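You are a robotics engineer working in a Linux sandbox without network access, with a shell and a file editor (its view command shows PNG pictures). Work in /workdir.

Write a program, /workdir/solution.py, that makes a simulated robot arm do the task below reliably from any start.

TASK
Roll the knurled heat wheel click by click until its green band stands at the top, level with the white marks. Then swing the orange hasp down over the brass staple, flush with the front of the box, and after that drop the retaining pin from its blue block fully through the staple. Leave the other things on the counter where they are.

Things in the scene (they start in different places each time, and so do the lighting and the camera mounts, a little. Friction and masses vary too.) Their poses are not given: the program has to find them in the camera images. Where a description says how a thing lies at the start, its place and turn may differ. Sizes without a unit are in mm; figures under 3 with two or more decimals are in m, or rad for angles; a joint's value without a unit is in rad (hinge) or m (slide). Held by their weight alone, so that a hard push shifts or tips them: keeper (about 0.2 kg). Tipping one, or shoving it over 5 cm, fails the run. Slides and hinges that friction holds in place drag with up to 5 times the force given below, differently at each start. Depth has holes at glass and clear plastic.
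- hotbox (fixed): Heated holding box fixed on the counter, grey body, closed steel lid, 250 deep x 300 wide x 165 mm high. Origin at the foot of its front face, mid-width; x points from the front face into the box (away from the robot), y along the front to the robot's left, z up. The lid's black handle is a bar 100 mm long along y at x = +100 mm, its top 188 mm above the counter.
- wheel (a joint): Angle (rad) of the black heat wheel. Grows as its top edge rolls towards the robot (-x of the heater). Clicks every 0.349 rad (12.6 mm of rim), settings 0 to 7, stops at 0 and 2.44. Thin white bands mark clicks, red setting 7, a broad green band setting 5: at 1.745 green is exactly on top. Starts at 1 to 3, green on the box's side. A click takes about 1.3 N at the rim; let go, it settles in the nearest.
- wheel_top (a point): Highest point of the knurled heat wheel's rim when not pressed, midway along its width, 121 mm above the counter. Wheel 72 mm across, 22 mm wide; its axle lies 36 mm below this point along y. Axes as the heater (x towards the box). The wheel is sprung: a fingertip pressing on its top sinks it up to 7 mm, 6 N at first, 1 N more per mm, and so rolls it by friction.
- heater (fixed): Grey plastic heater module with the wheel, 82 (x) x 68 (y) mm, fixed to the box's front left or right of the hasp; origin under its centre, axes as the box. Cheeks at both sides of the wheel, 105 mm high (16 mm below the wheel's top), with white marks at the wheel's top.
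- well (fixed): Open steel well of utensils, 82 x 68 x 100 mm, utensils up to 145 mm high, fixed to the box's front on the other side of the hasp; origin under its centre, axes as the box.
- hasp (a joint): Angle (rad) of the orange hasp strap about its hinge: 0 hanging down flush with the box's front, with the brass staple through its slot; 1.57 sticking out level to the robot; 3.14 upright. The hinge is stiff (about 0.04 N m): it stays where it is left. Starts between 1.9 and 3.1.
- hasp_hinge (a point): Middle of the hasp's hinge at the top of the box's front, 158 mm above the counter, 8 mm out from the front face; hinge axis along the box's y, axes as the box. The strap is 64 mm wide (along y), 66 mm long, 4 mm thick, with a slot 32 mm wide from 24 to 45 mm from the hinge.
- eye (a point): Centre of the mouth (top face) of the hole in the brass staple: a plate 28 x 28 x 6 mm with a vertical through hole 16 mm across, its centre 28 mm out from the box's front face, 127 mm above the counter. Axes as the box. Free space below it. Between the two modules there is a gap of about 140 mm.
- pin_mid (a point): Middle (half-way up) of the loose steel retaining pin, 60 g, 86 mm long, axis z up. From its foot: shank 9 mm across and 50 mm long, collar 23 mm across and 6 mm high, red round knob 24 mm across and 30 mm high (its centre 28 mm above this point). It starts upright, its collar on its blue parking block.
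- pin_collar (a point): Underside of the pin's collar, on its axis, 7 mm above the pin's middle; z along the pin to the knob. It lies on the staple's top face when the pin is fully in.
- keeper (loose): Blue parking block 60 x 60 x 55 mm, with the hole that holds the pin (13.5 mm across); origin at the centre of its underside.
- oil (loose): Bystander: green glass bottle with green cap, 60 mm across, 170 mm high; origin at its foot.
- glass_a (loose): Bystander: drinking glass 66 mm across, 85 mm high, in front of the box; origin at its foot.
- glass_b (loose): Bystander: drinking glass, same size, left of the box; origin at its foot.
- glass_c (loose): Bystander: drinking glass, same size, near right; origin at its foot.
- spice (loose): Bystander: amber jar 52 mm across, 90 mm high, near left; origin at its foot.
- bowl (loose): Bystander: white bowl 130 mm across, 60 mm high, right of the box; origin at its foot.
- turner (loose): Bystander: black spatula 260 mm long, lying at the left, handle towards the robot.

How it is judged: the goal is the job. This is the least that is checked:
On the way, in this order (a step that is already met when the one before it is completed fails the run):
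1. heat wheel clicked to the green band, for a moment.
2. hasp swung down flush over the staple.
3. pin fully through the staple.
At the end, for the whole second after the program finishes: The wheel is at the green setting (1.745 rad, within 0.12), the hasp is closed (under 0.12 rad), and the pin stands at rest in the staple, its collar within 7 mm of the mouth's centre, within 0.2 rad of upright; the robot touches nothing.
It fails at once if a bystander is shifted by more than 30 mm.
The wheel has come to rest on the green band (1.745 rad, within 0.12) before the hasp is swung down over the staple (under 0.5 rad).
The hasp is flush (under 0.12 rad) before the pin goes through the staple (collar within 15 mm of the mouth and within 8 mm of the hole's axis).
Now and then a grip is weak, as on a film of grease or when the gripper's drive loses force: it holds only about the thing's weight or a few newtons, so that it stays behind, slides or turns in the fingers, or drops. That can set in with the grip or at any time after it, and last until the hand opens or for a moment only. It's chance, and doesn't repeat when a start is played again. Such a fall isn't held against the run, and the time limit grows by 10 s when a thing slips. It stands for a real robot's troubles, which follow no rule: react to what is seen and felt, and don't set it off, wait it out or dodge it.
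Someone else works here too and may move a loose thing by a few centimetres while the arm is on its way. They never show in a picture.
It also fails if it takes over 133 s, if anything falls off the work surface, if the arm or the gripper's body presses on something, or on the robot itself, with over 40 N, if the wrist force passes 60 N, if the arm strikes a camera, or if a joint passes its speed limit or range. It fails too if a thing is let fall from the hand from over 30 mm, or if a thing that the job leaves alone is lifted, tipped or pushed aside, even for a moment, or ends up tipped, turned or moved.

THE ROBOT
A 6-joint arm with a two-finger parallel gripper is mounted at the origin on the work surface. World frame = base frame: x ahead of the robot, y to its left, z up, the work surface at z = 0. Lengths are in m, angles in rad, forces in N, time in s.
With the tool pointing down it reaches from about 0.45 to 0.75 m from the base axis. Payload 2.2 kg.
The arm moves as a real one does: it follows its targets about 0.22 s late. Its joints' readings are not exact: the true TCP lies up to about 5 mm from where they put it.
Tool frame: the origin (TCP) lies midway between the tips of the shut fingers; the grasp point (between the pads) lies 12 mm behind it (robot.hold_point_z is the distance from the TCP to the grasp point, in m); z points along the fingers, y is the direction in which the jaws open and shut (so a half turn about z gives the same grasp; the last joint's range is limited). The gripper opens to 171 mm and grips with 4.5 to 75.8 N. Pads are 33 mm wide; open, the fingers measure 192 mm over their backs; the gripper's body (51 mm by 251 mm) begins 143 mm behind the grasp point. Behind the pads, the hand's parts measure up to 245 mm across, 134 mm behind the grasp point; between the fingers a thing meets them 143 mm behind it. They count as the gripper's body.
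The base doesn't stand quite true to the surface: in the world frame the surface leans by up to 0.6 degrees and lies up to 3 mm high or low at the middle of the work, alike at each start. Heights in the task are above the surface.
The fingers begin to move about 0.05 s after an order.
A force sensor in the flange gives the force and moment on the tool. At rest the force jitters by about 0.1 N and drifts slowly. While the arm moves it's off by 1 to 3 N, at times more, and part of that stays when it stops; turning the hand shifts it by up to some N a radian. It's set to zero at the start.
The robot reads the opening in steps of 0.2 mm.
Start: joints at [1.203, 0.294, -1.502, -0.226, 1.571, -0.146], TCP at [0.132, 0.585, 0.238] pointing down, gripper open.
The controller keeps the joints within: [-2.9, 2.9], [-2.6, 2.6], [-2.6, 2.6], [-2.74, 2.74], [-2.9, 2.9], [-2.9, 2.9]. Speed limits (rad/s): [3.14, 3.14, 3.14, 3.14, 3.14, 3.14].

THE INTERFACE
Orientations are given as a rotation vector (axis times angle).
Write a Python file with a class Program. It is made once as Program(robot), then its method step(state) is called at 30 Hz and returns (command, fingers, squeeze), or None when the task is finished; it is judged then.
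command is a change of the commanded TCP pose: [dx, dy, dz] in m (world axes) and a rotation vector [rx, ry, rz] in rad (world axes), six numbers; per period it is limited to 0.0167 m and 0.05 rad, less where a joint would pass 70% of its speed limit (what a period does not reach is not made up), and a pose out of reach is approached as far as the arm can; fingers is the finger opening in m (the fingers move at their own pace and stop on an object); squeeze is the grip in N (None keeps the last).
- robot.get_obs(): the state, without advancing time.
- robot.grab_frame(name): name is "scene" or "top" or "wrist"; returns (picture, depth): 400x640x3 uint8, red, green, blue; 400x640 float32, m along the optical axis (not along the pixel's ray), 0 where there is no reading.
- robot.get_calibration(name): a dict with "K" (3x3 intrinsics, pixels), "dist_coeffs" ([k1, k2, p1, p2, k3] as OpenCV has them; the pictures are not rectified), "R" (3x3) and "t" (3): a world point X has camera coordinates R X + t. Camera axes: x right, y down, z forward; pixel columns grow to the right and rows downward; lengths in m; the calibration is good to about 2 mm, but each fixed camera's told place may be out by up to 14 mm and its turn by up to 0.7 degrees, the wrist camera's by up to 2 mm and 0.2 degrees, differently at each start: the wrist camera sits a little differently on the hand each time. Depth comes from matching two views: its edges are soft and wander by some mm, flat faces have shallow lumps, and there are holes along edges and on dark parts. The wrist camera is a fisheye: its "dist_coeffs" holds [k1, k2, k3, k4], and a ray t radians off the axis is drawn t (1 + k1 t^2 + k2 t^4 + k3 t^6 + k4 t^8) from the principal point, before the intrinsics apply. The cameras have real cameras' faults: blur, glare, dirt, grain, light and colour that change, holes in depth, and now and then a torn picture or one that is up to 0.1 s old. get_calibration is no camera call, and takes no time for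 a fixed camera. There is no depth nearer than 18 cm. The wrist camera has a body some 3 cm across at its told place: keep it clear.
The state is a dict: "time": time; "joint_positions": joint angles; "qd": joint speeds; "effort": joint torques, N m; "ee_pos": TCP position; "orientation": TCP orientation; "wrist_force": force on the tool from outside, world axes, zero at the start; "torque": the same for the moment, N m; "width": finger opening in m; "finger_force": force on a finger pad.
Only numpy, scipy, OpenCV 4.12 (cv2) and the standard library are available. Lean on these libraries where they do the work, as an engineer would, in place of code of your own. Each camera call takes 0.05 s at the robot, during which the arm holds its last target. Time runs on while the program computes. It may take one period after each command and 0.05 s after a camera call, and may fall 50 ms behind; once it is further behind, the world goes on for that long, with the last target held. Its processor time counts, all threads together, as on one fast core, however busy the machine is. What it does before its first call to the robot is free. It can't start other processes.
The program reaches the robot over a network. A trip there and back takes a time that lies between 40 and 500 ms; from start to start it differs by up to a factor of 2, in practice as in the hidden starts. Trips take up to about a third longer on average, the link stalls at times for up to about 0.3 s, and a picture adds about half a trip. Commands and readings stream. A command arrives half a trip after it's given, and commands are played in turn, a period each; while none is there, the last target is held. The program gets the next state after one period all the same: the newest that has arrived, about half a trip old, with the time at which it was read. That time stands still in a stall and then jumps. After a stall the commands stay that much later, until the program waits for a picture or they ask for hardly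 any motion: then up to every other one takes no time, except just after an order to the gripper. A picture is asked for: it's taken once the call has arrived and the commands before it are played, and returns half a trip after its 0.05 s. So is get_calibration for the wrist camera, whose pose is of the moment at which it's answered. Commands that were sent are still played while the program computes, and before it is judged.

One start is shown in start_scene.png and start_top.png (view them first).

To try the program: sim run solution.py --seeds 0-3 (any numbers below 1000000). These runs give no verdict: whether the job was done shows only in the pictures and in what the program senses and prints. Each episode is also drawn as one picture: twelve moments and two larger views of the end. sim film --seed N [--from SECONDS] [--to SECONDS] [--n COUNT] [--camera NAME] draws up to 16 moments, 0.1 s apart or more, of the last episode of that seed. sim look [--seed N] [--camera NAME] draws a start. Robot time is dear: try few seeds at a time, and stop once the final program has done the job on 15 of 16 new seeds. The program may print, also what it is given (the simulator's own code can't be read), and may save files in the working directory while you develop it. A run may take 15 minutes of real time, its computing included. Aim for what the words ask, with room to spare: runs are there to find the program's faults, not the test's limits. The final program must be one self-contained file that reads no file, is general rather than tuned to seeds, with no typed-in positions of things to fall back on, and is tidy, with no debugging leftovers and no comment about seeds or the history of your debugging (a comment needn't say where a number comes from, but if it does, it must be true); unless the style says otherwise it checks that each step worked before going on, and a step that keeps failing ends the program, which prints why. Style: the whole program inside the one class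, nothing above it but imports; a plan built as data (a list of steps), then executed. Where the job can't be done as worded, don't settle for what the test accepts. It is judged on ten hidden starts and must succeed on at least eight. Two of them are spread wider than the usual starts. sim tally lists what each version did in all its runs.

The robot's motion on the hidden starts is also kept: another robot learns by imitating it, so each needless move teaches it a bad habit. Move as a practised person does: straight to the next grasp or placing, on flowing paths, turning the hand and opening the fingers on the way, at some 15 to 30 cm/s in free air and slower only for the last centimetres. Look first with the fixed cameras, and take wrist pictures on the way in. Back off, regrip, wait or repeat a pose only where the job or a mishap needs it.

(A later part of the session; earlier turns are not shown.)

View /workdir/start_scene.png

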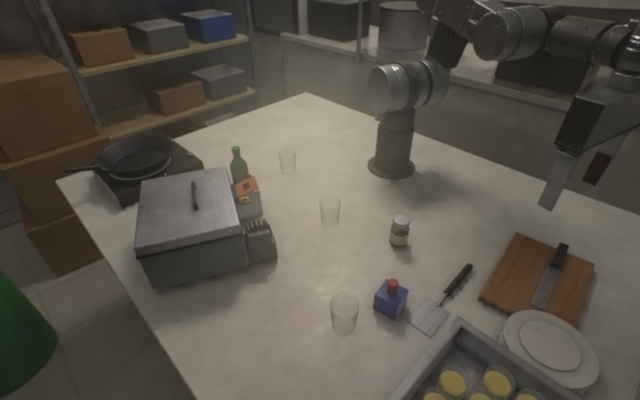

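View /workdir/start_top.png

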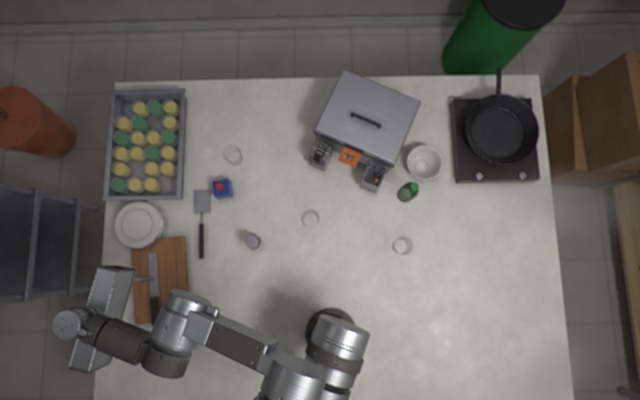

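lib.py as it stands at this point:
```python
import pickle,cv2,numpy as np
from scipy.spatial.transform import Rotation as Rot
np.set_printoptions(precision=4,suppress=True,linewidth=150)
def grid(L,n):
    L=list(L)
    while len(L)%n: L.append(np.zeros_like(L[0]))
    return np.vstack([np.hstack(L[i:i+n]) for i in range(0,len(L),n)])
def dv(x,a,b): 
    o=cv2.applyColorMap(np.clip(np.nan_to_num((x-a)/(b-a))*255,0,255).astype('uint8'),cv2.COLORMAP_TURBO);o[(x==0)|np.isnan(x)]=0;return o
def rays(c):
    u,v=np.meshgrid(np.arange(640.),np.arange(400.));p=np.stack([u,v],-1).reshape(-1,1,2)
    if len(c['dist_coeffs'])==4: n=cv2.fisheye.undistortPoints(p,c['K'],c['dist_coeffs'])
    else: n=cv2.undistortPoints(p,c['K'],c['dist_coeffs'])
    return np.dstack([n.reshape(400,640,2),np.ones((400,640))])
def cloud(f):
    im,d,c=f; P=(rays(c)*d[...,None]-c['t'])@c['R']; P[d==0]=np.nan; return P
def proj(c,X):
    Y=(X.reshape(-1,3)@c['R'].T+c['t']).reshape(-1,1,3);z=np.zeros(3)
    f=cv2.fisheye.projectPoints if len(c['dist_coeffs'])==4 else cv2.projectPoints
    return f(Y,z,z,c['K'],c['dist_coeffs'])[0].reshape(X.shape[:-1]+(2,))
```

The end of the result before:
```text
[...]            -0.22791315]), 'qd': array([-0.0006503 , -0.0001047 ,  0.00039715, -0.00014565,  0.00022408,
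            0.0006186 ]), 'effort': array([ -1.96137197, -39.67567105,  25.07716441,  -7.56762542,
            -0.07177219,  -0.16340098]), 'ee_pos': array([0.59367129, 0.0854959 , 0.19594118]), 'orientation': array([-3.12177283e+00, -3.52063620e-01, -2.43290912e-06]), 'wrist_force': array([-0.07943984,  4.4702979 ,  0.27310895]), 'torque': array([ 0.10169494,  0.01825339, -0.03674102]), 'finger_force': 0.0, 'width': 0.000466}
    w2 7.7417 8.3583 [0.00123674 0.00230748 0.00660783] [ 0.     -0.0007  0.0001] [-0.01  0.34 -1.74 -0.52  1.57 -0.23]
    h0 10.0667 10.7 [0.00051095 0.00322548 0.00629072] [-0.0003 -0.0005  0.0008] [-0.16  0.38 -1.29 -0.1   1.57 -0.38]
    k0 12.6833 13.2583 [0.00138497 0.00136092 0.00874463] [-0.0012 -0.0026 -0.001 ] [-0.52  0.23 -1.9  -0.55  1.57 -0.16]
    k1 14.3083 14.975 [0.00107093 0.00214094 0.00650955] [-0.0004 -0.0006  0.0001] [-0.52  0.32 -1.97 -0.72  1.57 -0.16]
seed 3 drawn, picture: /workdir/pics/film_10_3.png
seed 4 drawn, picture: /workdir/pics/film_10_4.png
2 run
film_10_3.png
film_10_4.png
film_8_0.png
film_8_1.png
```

```bash
cd /workdir; ls data; cat > v.py <<'E'
from lib import *
E=[pickle.load(open(f'data/ex{i}.pkl','rb')) for i in range(3)]
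L=[]
for n in (1,2,3,4,5):
    L+=[e[1][n][1][:320,:,::-1] for e in E]
cv2.imwrite('a.png',grid(L,3))
log=E[0][0]
for i,(st,p) in enumerate(log[:200]):
    if i%4==0 or i<6: print(i,round(st['time'],3),p[:4],st['ee_pos'],st['wrist_force'],round(st['width'],4))
E
python3 v.py
```

View /workdir/a.png

View /workdir/pics/film_8_0.png

```text
cap0.pkl
cap1.pkl
cap2.pkl
cap3.pkl
cap4.pkl
cap5.pkl
ex0.pkl
ex1.pkl
ex2.pkl
0 0.0 [0.1312 0.5831 0.2326 1.349 ] [0.1312 0.5831 0.2326] [0. 0. 0.] 0.1715
1 0.583 [0.1313 0.583  0.2326 1.3488] [0.1312 0.5831 0.2326] [-0.2119 -0.1009 -0.234 ] 0.1715
2 0.625 [0.1317 0.5826 0.2326 1.3478] [0.1312 0.5831 0.2326] [-0.2168 -0.1958 -0.0956] 0.1715
3 0.658 [0.1328 0.5818 0.2328 1.3453] [0.1312 0.5831 0.2326] [-0.1661 -0.2493  0.0128] 0.1715
4 0.692 [0.1349 0.5802 0.233  1.3407] [0.1312 0.5831 0.2326] [-0.2743 -0.2349  0.1156] 0.1715
5 0.708 [0.1381 0.5777 0.2335 1.3335] [0.1312 0.5831 0.2326] [-0.2234 -0.3898  0.0017] 0.1715
8 0.833 [0.1537 0.5656 0.2355 1.2983] [0.1312 0.5831 0.2326] [-0.0843 -0.3153  0.1728] 0.1715
12 0.958 [0.1793 0.5459 0.2388 1.2408] [0.1312 0.5831 0.2326] [-0.167  -0.1222  0.3147] 0.1715
16 1.05 [0.205  0.5261 0.2421 1.1831] [0.1312 0.5831 0.2326] [-0.1396 -0.3916 -0.0883] 0.1706
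20 1.225 [0.2307 0.5062 0.2455 1.1254] [0.1321 0.5825 0.2333] [-0.6349  0.491  -0.6784] 0.168
24 1.367 [0.2563 0.4864 0.2488 1.0678] [0.1431 0.5758 0.2377] [-1.4611  2.8891 -0.8162] 0.1615
28 1.475 [0.282  0.4666 0.2521 1.0101] [0.1594 0.564  0.2412] [-0.2417  0.6415  0.1397] 0.1552
32 1.625 [0.3077 0.4467 0.2554 0.9524] [0.1864 0.5445 0.2459] [0.8016 1.2581 1.3855] 0.1461
36 1.725 [0.3333 0.4269 0.2588 0.8947] [0.2052 0.53   0.2484] [ 1.5127  0.969  -0.5676] 0.14
40 1.858 [0.359  0.4071 0.2621 0.837 ] [0.2306 0.5105 0.2518] [ 2.4726 -1.4753 -0.3684] 0.1321
44 1.992 [0.3847 0.3873 0.2654 0.7793] [0.2562 0.4907 0.2553] [2.1244 0.0946 0.148 ] 0.124
48 2.167 [0.4089 0.3666 0.2685 0.72  ] [0.2897 0.4647 0.2597] [ 1.6756 -0.7381 -0.5775] 0.1135
52 2.258 [0.4213 0.3393 0.2699 0.6477] [0.3072 0.4512 0.2619] [ 4.6307 -1.17    1.2795] 0.1095
56 2.417 [0.4247 0.3068 0.27   0.5653] [0.3316 0.4308 0.264 ] [ 3.2778 -0.9722 -0.3789] 0.1011
60 2.55 [0.4275 0.274  0.27   0.4824] [0.3555 0.4125 0.2676] [ 3.2012 -1.6898 -0.3777] 0.0932
64 2.7 [0.4304 0.2413 0.27   0.3995] [0.3838 0.3908 0.272 ] [ 3.9863 -0.6042 -1.0299] 0.0841
68 2.833 [0.4333 0.2085 0.27   0.3166] [0.4057 0.3687 0.274 ] [ 5.4519 -0.5963  0.1809] 0.0771
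72 2.933 [0.4361 0.1758 0.27   0.2337] [0.4164 0.3486 0.2749] [ 5.8319 -1.309   0.2854] 0.0725
76 3.083 [0.439  0.143  0.27   0.1508] [0.4244 0.3142 0.2763] [ 6.2088 -1.3227  0.9733] 0.0657
80 3.217 [0.4419 0.1103 0.27   0.0678] [0.4285 0.2821 0.2771] [ 5.048  -4.8849  0.9851] 0.0596
84 3.358 [ 0.4447  0.0775  0.27   -0.0151] [0.4321 0.2476 0.2777] [ 5.6788 -5.5991 -0.5421] 0.0531
88 3.458 [ 0.4476  0.0448  0.27   -0.098 ] [0.4343 0.2231 0.2777] [ 6.1432 -4.3103  0.4156] 0.0487
92 3.575 [ 0.4505  0.0121  0.27   -0.1809] [0.4369 0.1944 0.2778] [ 6.6672 -5.8929 -0.2497] 0.0433
96 3.767 [ 0.4534 -0.0207  0.27   -0.2638] [0.4409 0.1475 0.2779] [ 6.7562 -6.9441  0.5769] 0.0347
100 3.858 [ 0.4562 -0.0528  0.2695 -0.345 ] [0.4429 0.125  0.2779] [ 7.0585 -6.6101 -0.1631] 0.0305
104 4.033 [ 0.4578 -0.0718  0.2583 -0.3932] [0.4466 0.0821 0.2779] [ 5.6361 -7.2313  0.9484] 0.0226
108 4.142 [ 0.458  -0.0739  0.2333 -0.3985] [0.4488 0.0555 0.2779] [  6.6201 -10.0566  -0.694 ] 0.0177
112 4.292 [ 0.458  -0.0739  0.2072 -0.3985] [0.4516 0.0188 0.2778] [ 5.9553 -8.9402  0.3415] 0.011
116 4.433 [ 0.458  -0.0739  0.1917 -0.3985] [ 0.4538 -0.0156  0.2772] [ 5.4118 -9.5055 -0.0853] 0.0047
120 4.558 [ 0.458  -0.0739  0.19   -0.3985] [ 0.4569 -0.0438  0.2758] [ 6.9804 -9.8731 -0.4226] 0.0009
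124 5.358 [ 0.458  -0.0739  0.19   -0.3985] [ 0.4591 -0.0725  0.1981] [  5.9938 -10.8601   0.4712] 0.0005
128 6.533 [ 0.4579 -0.0739  0.1897 -0.3985] [ 0.4589 -0.0717  0.1959] [  6.2734 -11.1265   0.2556] 0.0005
132 6.642 [ 0.4562 -0.0731  0.1846 -0.3985] [ 0.4589 -0.0717  0.1959] [  6.3288 -11.1735   0.225 ] 0.0005
136 6.775 [ 0.4522 -0.0715  0.1731 -0.3985] [ 0.4589 -0.0717  0.1959] [  6.2653 -11.224    0.1666] 0.0005
140 6.917 [ 0.4479 -0.0697  0.1608 -0.3985] [ 0.4589 -0.0717  0.1959] [  6.1227 -11.1738   0.0146] 0.0005
144 7.058 [ 0.4448 -0.0684  0.1518 -0.3985] [ 0.4589 -0.0717  0.1959] [  6.3053 -11.0414   0.2275] 0.0005
148 7.2 [ 0.4442 -0.0681  0.15   -0.3985] [ 0.4584 -0.0714  0.1936] [  6.2993 -10.7473   0.7589] 0.0005
152 7.325 [ 0.4442 -0.0681  0.15   -0.3985] [ 0.4563 -0.0705  0.1878] [  6.9365 -10.9837   0.724 ] 0.0005
156 8.1 [ 0.4442 -0.0681  0.1501 -0.3985] [ 0.4453 -0.0659  0.1564] [  6.6155 -10.5927   0.4941] 0.0005
160 8.25 [ 0.4442 -0.0681  0.157  -0.3985] [ 0.4452 -0.0659  0.1562] [  6.3184 -11.1805   0.608 ] 0.0005
164 8.367 [ 0.4442 -0.0681  0.1791 -0.3985] [ 0.4451 -0.0659  0.156 ] [  6.2552 -11.2017   0.2762] 0.0005
168 8.508 [ 0.4442 -0.0681  0.205  -0.3985] [ 0.4451 -0.0659  0.156 ] [  6.2304 -10.8768   0.3077] 0.0005
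172 8.65 [ 0.4442 -0.0681  0.2309 -0.3985] [ 0.4451 -0.0658  0.156 ] [  6.3533 -11.2263   0.3829] 0.0005
176 8.783 [ 0.4465 -0.0652  0.253  -0.3985] [ 0.443  -0.0651  0.1574] [  6.9973 -10.7422  -1.9707] 0.0005
180 8.908 [ 0.4583 -0.0507  0.2599 -0.3985] [ 0.4441 -0.0655  0.1711] [  5.8286 -11.8459  -0.4123] 0.0005
184 9.042 [ 0.4742 -0.0309  0.26   -0.3985] [ 0.4448 -0.0658  0.1896] [  5.5821 -11.3236  -0.2619] 0.0005
188 9.183 [ 0.4902 -0.0111  0.26   -0.3985] [ 0.4452 -0.0659  0.2137] [  6.1426 -11.6098  -0.2483] 0.0005
192 9.317 [ 0.5052  0.0074  0.26   -0.3985] [ 0.4467 -0.0653  0.2383] [  5.8171 -11.5514  -0.1638] 0.0021
196 9.433 [ 0.5119  0.0157  0.26   -0.3985] [ 0.4515 -0.0602  0.2551] [  5.4314 -11.4581   1.6494] 0.0079
```

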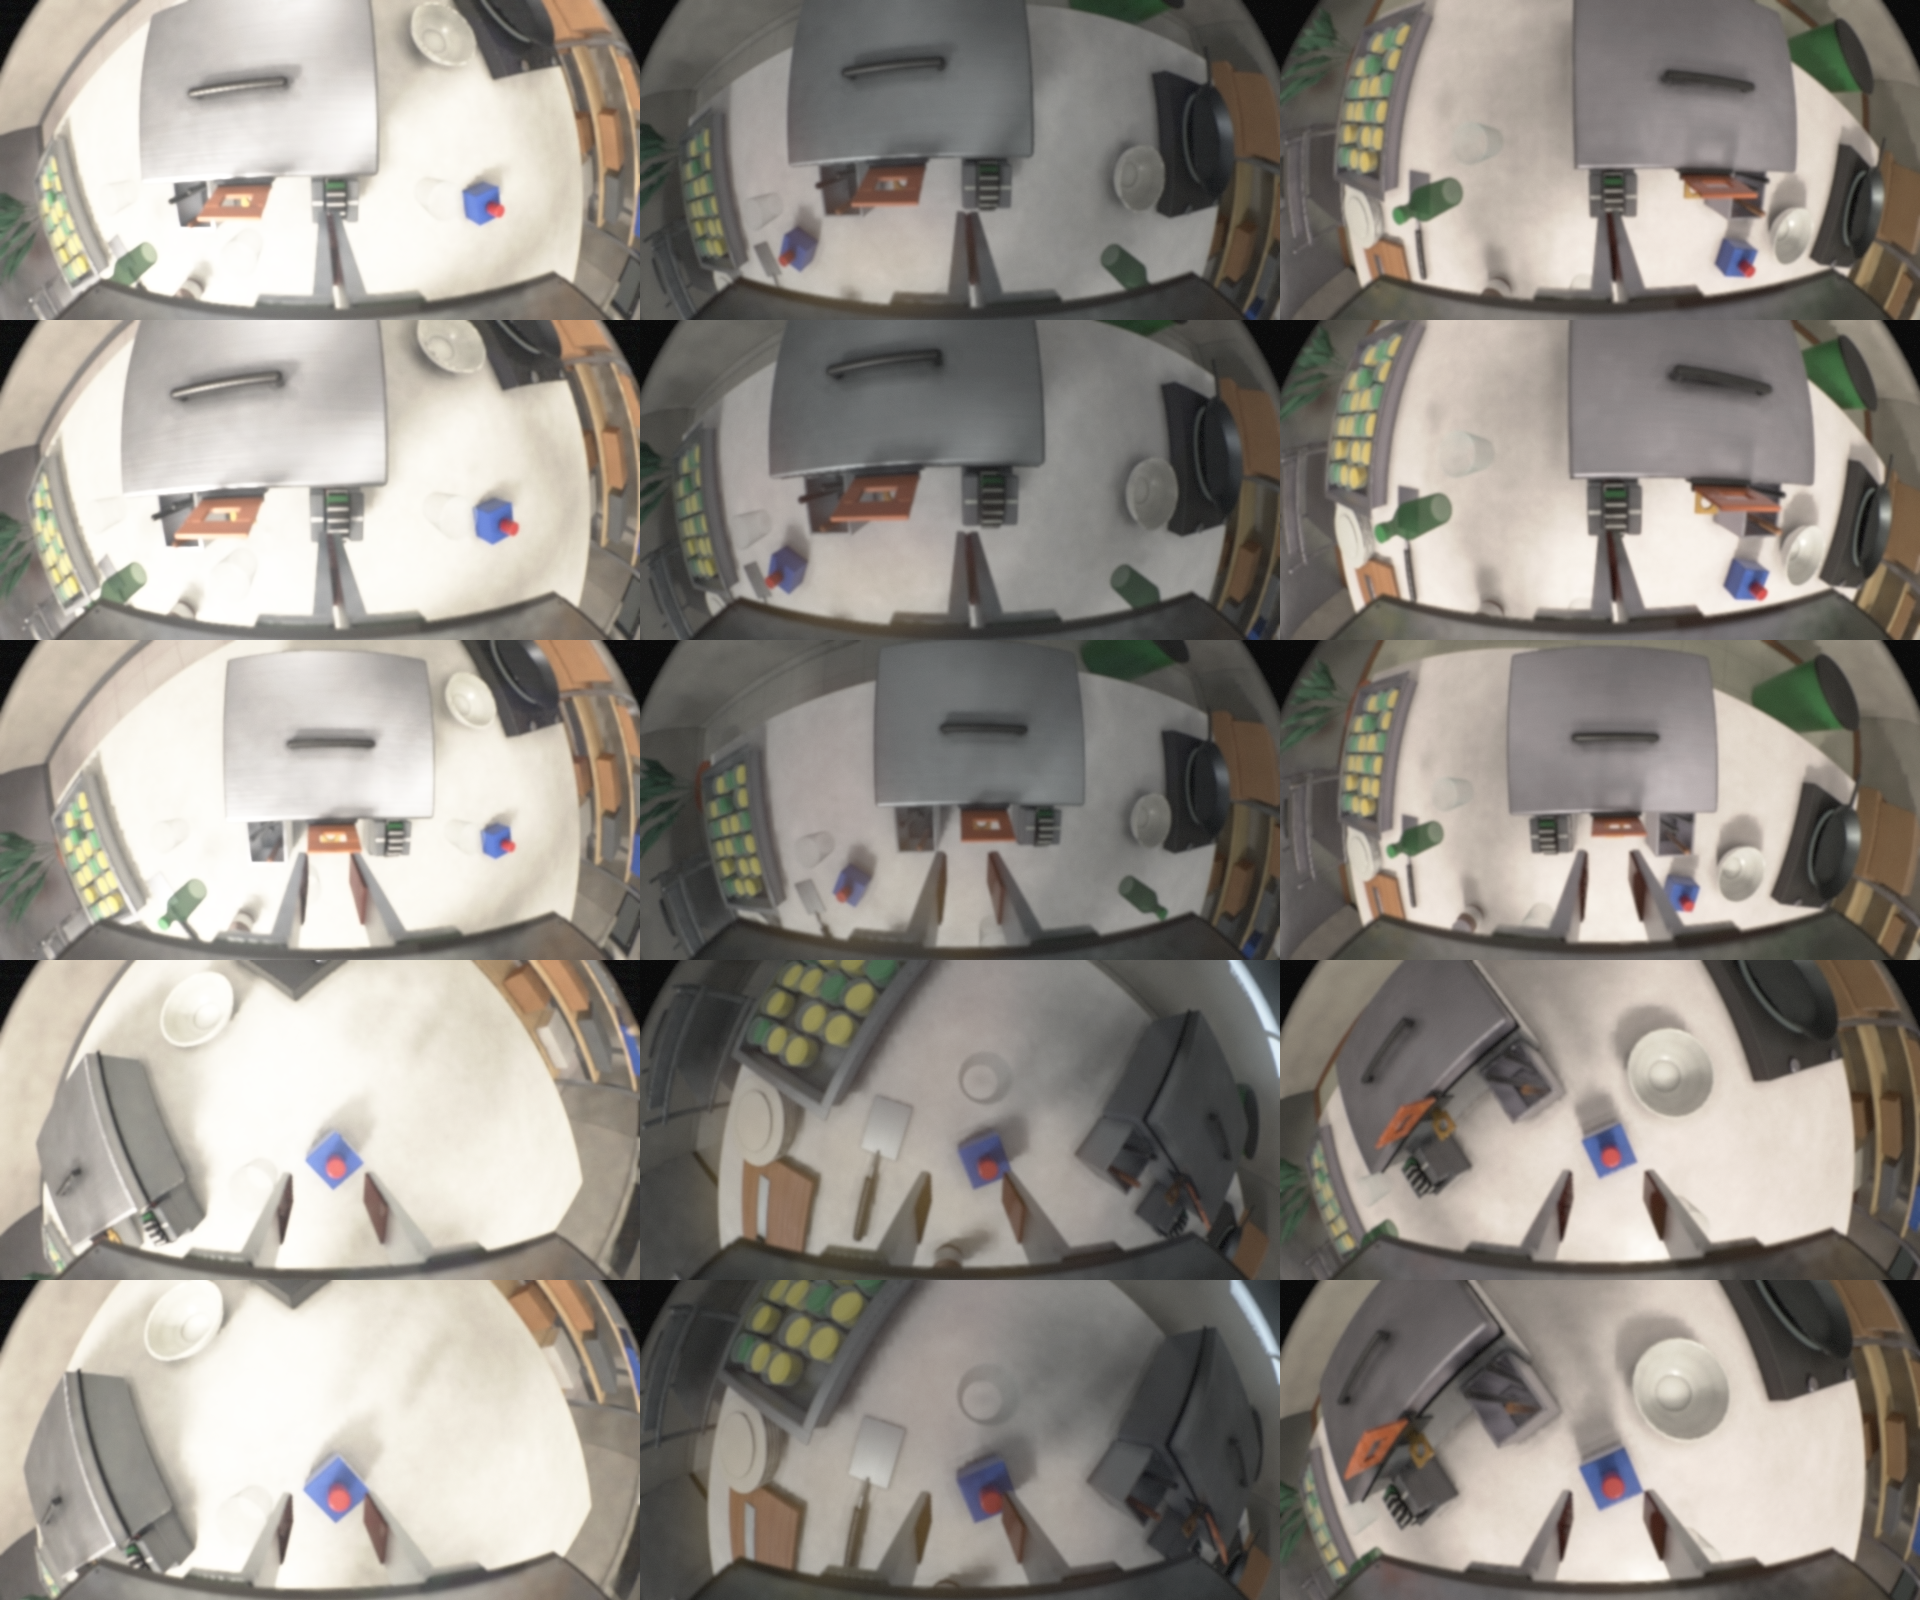

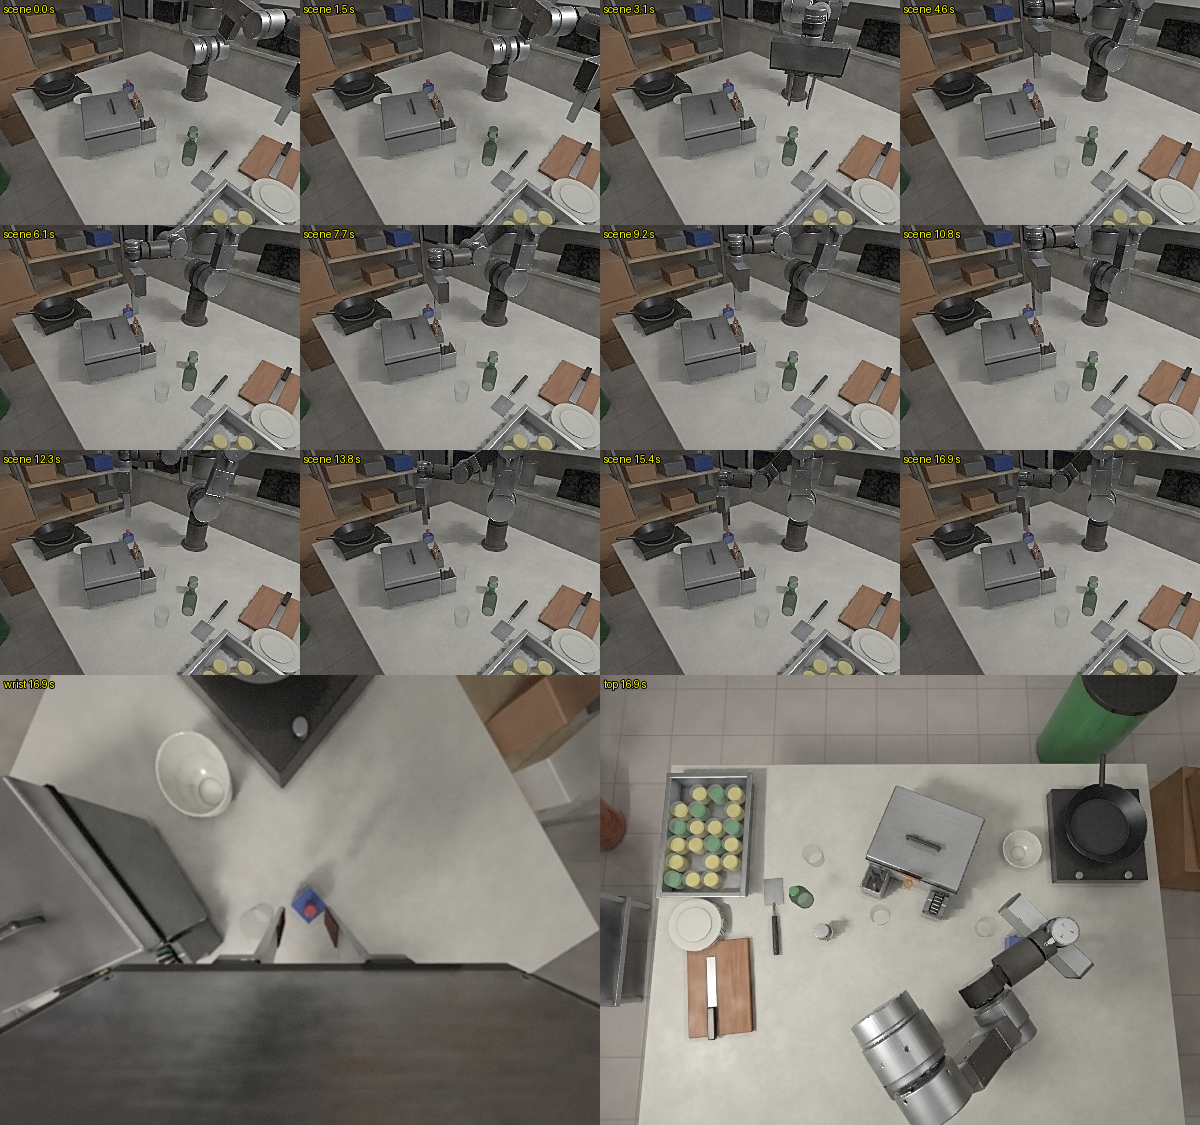

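```bash
cd /workdir; cat >> lib.py <<'E'
_d=pickle.load(open('data/cap0.pkl','rb'));_o=_d['obs'];_c=_d['wrist'][2];_R=Rot.from_rotvec(_o['orientation']).as_matrix()
RC=_c['R']@_R;TC=_c['R']@_o['ee_pos']+_c['t']
def wcal(o):
    R=RC@Rot.from_rotvec(o['orientation']).as_matrix().T
    return dict(_c,R=R,t=TC-R@o['ee_pos'])
E
cat > v.py <<'E'
from lib import *
print(RC,TC)
E=[pickle.load(open(f'data/ex{i}.pkl','rb')) for i in range(3)]
L=[];M=[]
for e in E:
  o,a,side=e[2];R=Rot.from_euler('z',a).as_matrix()
  for n in (0,1,2,3):
    nm,im,d,ob=e[1][n];c=wcal(ob);B=(cloud((im,d,c))-o)@R
    m=(abs(B[...,0]-.125)<.11)&(abs(B[...,1])<.13)&(abs(B[...,0]-.1)>.03)&(abs(B[...,2]-.165)<.02)
    Q=B[m];A=np.c_[Q[:,:2],np.ones(len(Q))];w=np.linalg.lstsq(A,Q[:,2],rcond=None)[0]
    H=B[...,2]-B[...,0]*w[0]-B[...,1]*w[1]-w[2]+.165
    m=((abs(H-.165)<.003)&(B[...,0]>-.03)&(abs(B[...,1])<.2)).astype('uint8');m=cv2.morphologyEx(m,cv2.MORPH_OPEN,np.ones((5,5)))
    r=cv2.minAreaRect((B[m>0][:,:2]*1000).astype('f4'))
    wh=(abs(B[...,0]+.041)<.02)&(abs(B[...,1]-side*.104)<.025)&(H<.13)&(H>.117)
    print(nm,w,np.std(A@w-Q[:,2]).round(4),np.round(r[0],1),np.round(r[1],1),round(r[2],1),'wheel',B[wh].mean(0),np.percentile(H[wh],90).round(4))
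    if n==2:
      for z,yc in((.118,side*.104),):
        y,x=np.meshgrid(np.arange(.06,-.06,-.00025)+yc,np.arange(.02,-.1,-.00025))
        uv=proj(c,o+np.dstack([x,y,x*0+z+w[2]-.165])@R.T).astype('f4')
        L+=[cv2.remap(im[...,::-1],uv,None,cv2.INTER_CUBIC),dv(cv2.remap(H.astype('f4'),uv,None,cv2.INTER_NEAREST),0.08,.13)]
      L+=[cv2.resize(im[160:280,275:395,::-1],None,fx=4,fy=4,interpolation=cv2.INTER_CUBIC),cv2.resize(dv(d[160:280,275:395],.18,.3),None,fx=4,fy=4,interpolation=0)]
    if n==1:
      k=(abs(B[...,1])<.028)&(B[...,2]>.1);img=np.zeros((480,480,3),'uint8')
      for p,col in zip(B[k],im[k]):
        cv2.circle(img,(int((p[0]+.1)*3000),int((.25-p[2])*3000)),2,[int(v) for v in col[::-1]],-1)
      M.append(img)
cv2.imwrite('a.png',grid(L,4));cv2.imwrite('b.png',grid(M,3))
log=E[0][0]
Q=np.array([s['joint_positions'] for e in E for s,p in e[0]]);X=np.array([s['ee_pos'] for e in E for s,p in e[0]])
r=X[:,0]*np.cos(Q[:,0])+X[:,1]*np.sin(Q[:,0]);l=-X[:,0]*np.sin(Q[:,0])+X[:,1]*np.cos(Q[:,0]);print(l.min(),l.max())
a2=Q[:,1];a3=Q[:,1]-Q[:,2]
A=np.c_[np.sin(a2),np.cos(a2),np.sin(a3),np.cos(a3),np.ones(len(r))]
for y in(r,X[:,2]):w=np.linalg.lstsq(A,y,rcond=None)[0];print(w,np.std(A@w-y))
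E
python3 v.py
```

View /workdir/a.png

View /workdir/b.png

```text
[[ 0.001   1.     -0.0016]
 [-0.9718  0.0006 -0.2359]
 [-0.2359  0.0018  0.9718]] [0.0073 0.0252 0.2513]
w0 [0.0012 0.0035 0.1549] 0.0008 [118.1  -8.5] [251.4 294.5] 0.8 wheel [-0.0412 -0.1149  0.1096] 0.1218
w1 [-0.0011  0.0032  0.1683] 0.0008 [114.7  -7.5] [253.4 295.4] 0.4 wheel [-0.04   -0.1151  0.1232] 0.1218
w2 [-0.0001  0.0033  0.1673] 0.0007 [93.  -7.9] [210.1 295.2] 0.7 wheel [-0.0421 -0.1142  0.1221] 0.1219
h0 [0.0022 0.0037 0.1702] 0.0008 [118.  -5.] [254.7 292.9] 1.0 wheel [-0.0414 -0.112   0.1245] 0.1215
w0 [0.0057 0.0003 0.1576] 0.001 [136.4 -24.9] [252.9 294.4] 0.3 wheel [-0.03   -0.1251  0.1124] 0.1218
w1 [0.0029 0.0008 0.1683] 0.0013 [134.  -24.7] [296.5 250.7] 89.7 wheel [-0.031  -0.1246  0.1231] 0.1217
w2 [0.0048 0.0001 0.1674] 0.0014 [101.8 -24. ] [295.7 187. ] 89.9 wheel [-0.0308 -0.1246  0.1224] 0.1219
h0 [ 0.0047 -0.0003  0.17  ] 0.0013 [139.1 -22.1] [256.9 293.5] 0.7 wheel [-0.0296 -0.1233  0.125 ] 0.1222
w0 [ 0.0065 -0.001   0.1551] 0.0008 [131.5  -6.8] [254.3 296.5] 1.5 wheel [-0.0357  0.095   0.1098] 0.1215
w1 [0.0019 0.     0.1672] 0.0007 [129.6  -5.7] [250.3 296.9] 1.9 wheel [-0.0344  0.0953  0.1224] 0.1217
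w2 [ 0.0033 -0.0001  0.1662] 0.0007 [102.4  -6. ] [199.4 295.7] 1.4 wheel [-0.0359  0.0956  0.121 ] 0.1213
h0 [0.002  0.0001 0.167 ] 0.0008 [129.4  -8.9] [254.  294.1] 1.0 wheel [-0.0358  0.0925  0.1218] 0.1215
0.08703914839102662 0.08766578307762976
[ 0.311  -0.0114  0.2611  0.0098  0.2614] 0.0012358845780249049
[-0.0025  0.3067 -0.018   0.2939  0.0286] 0.0008575169954151292
```

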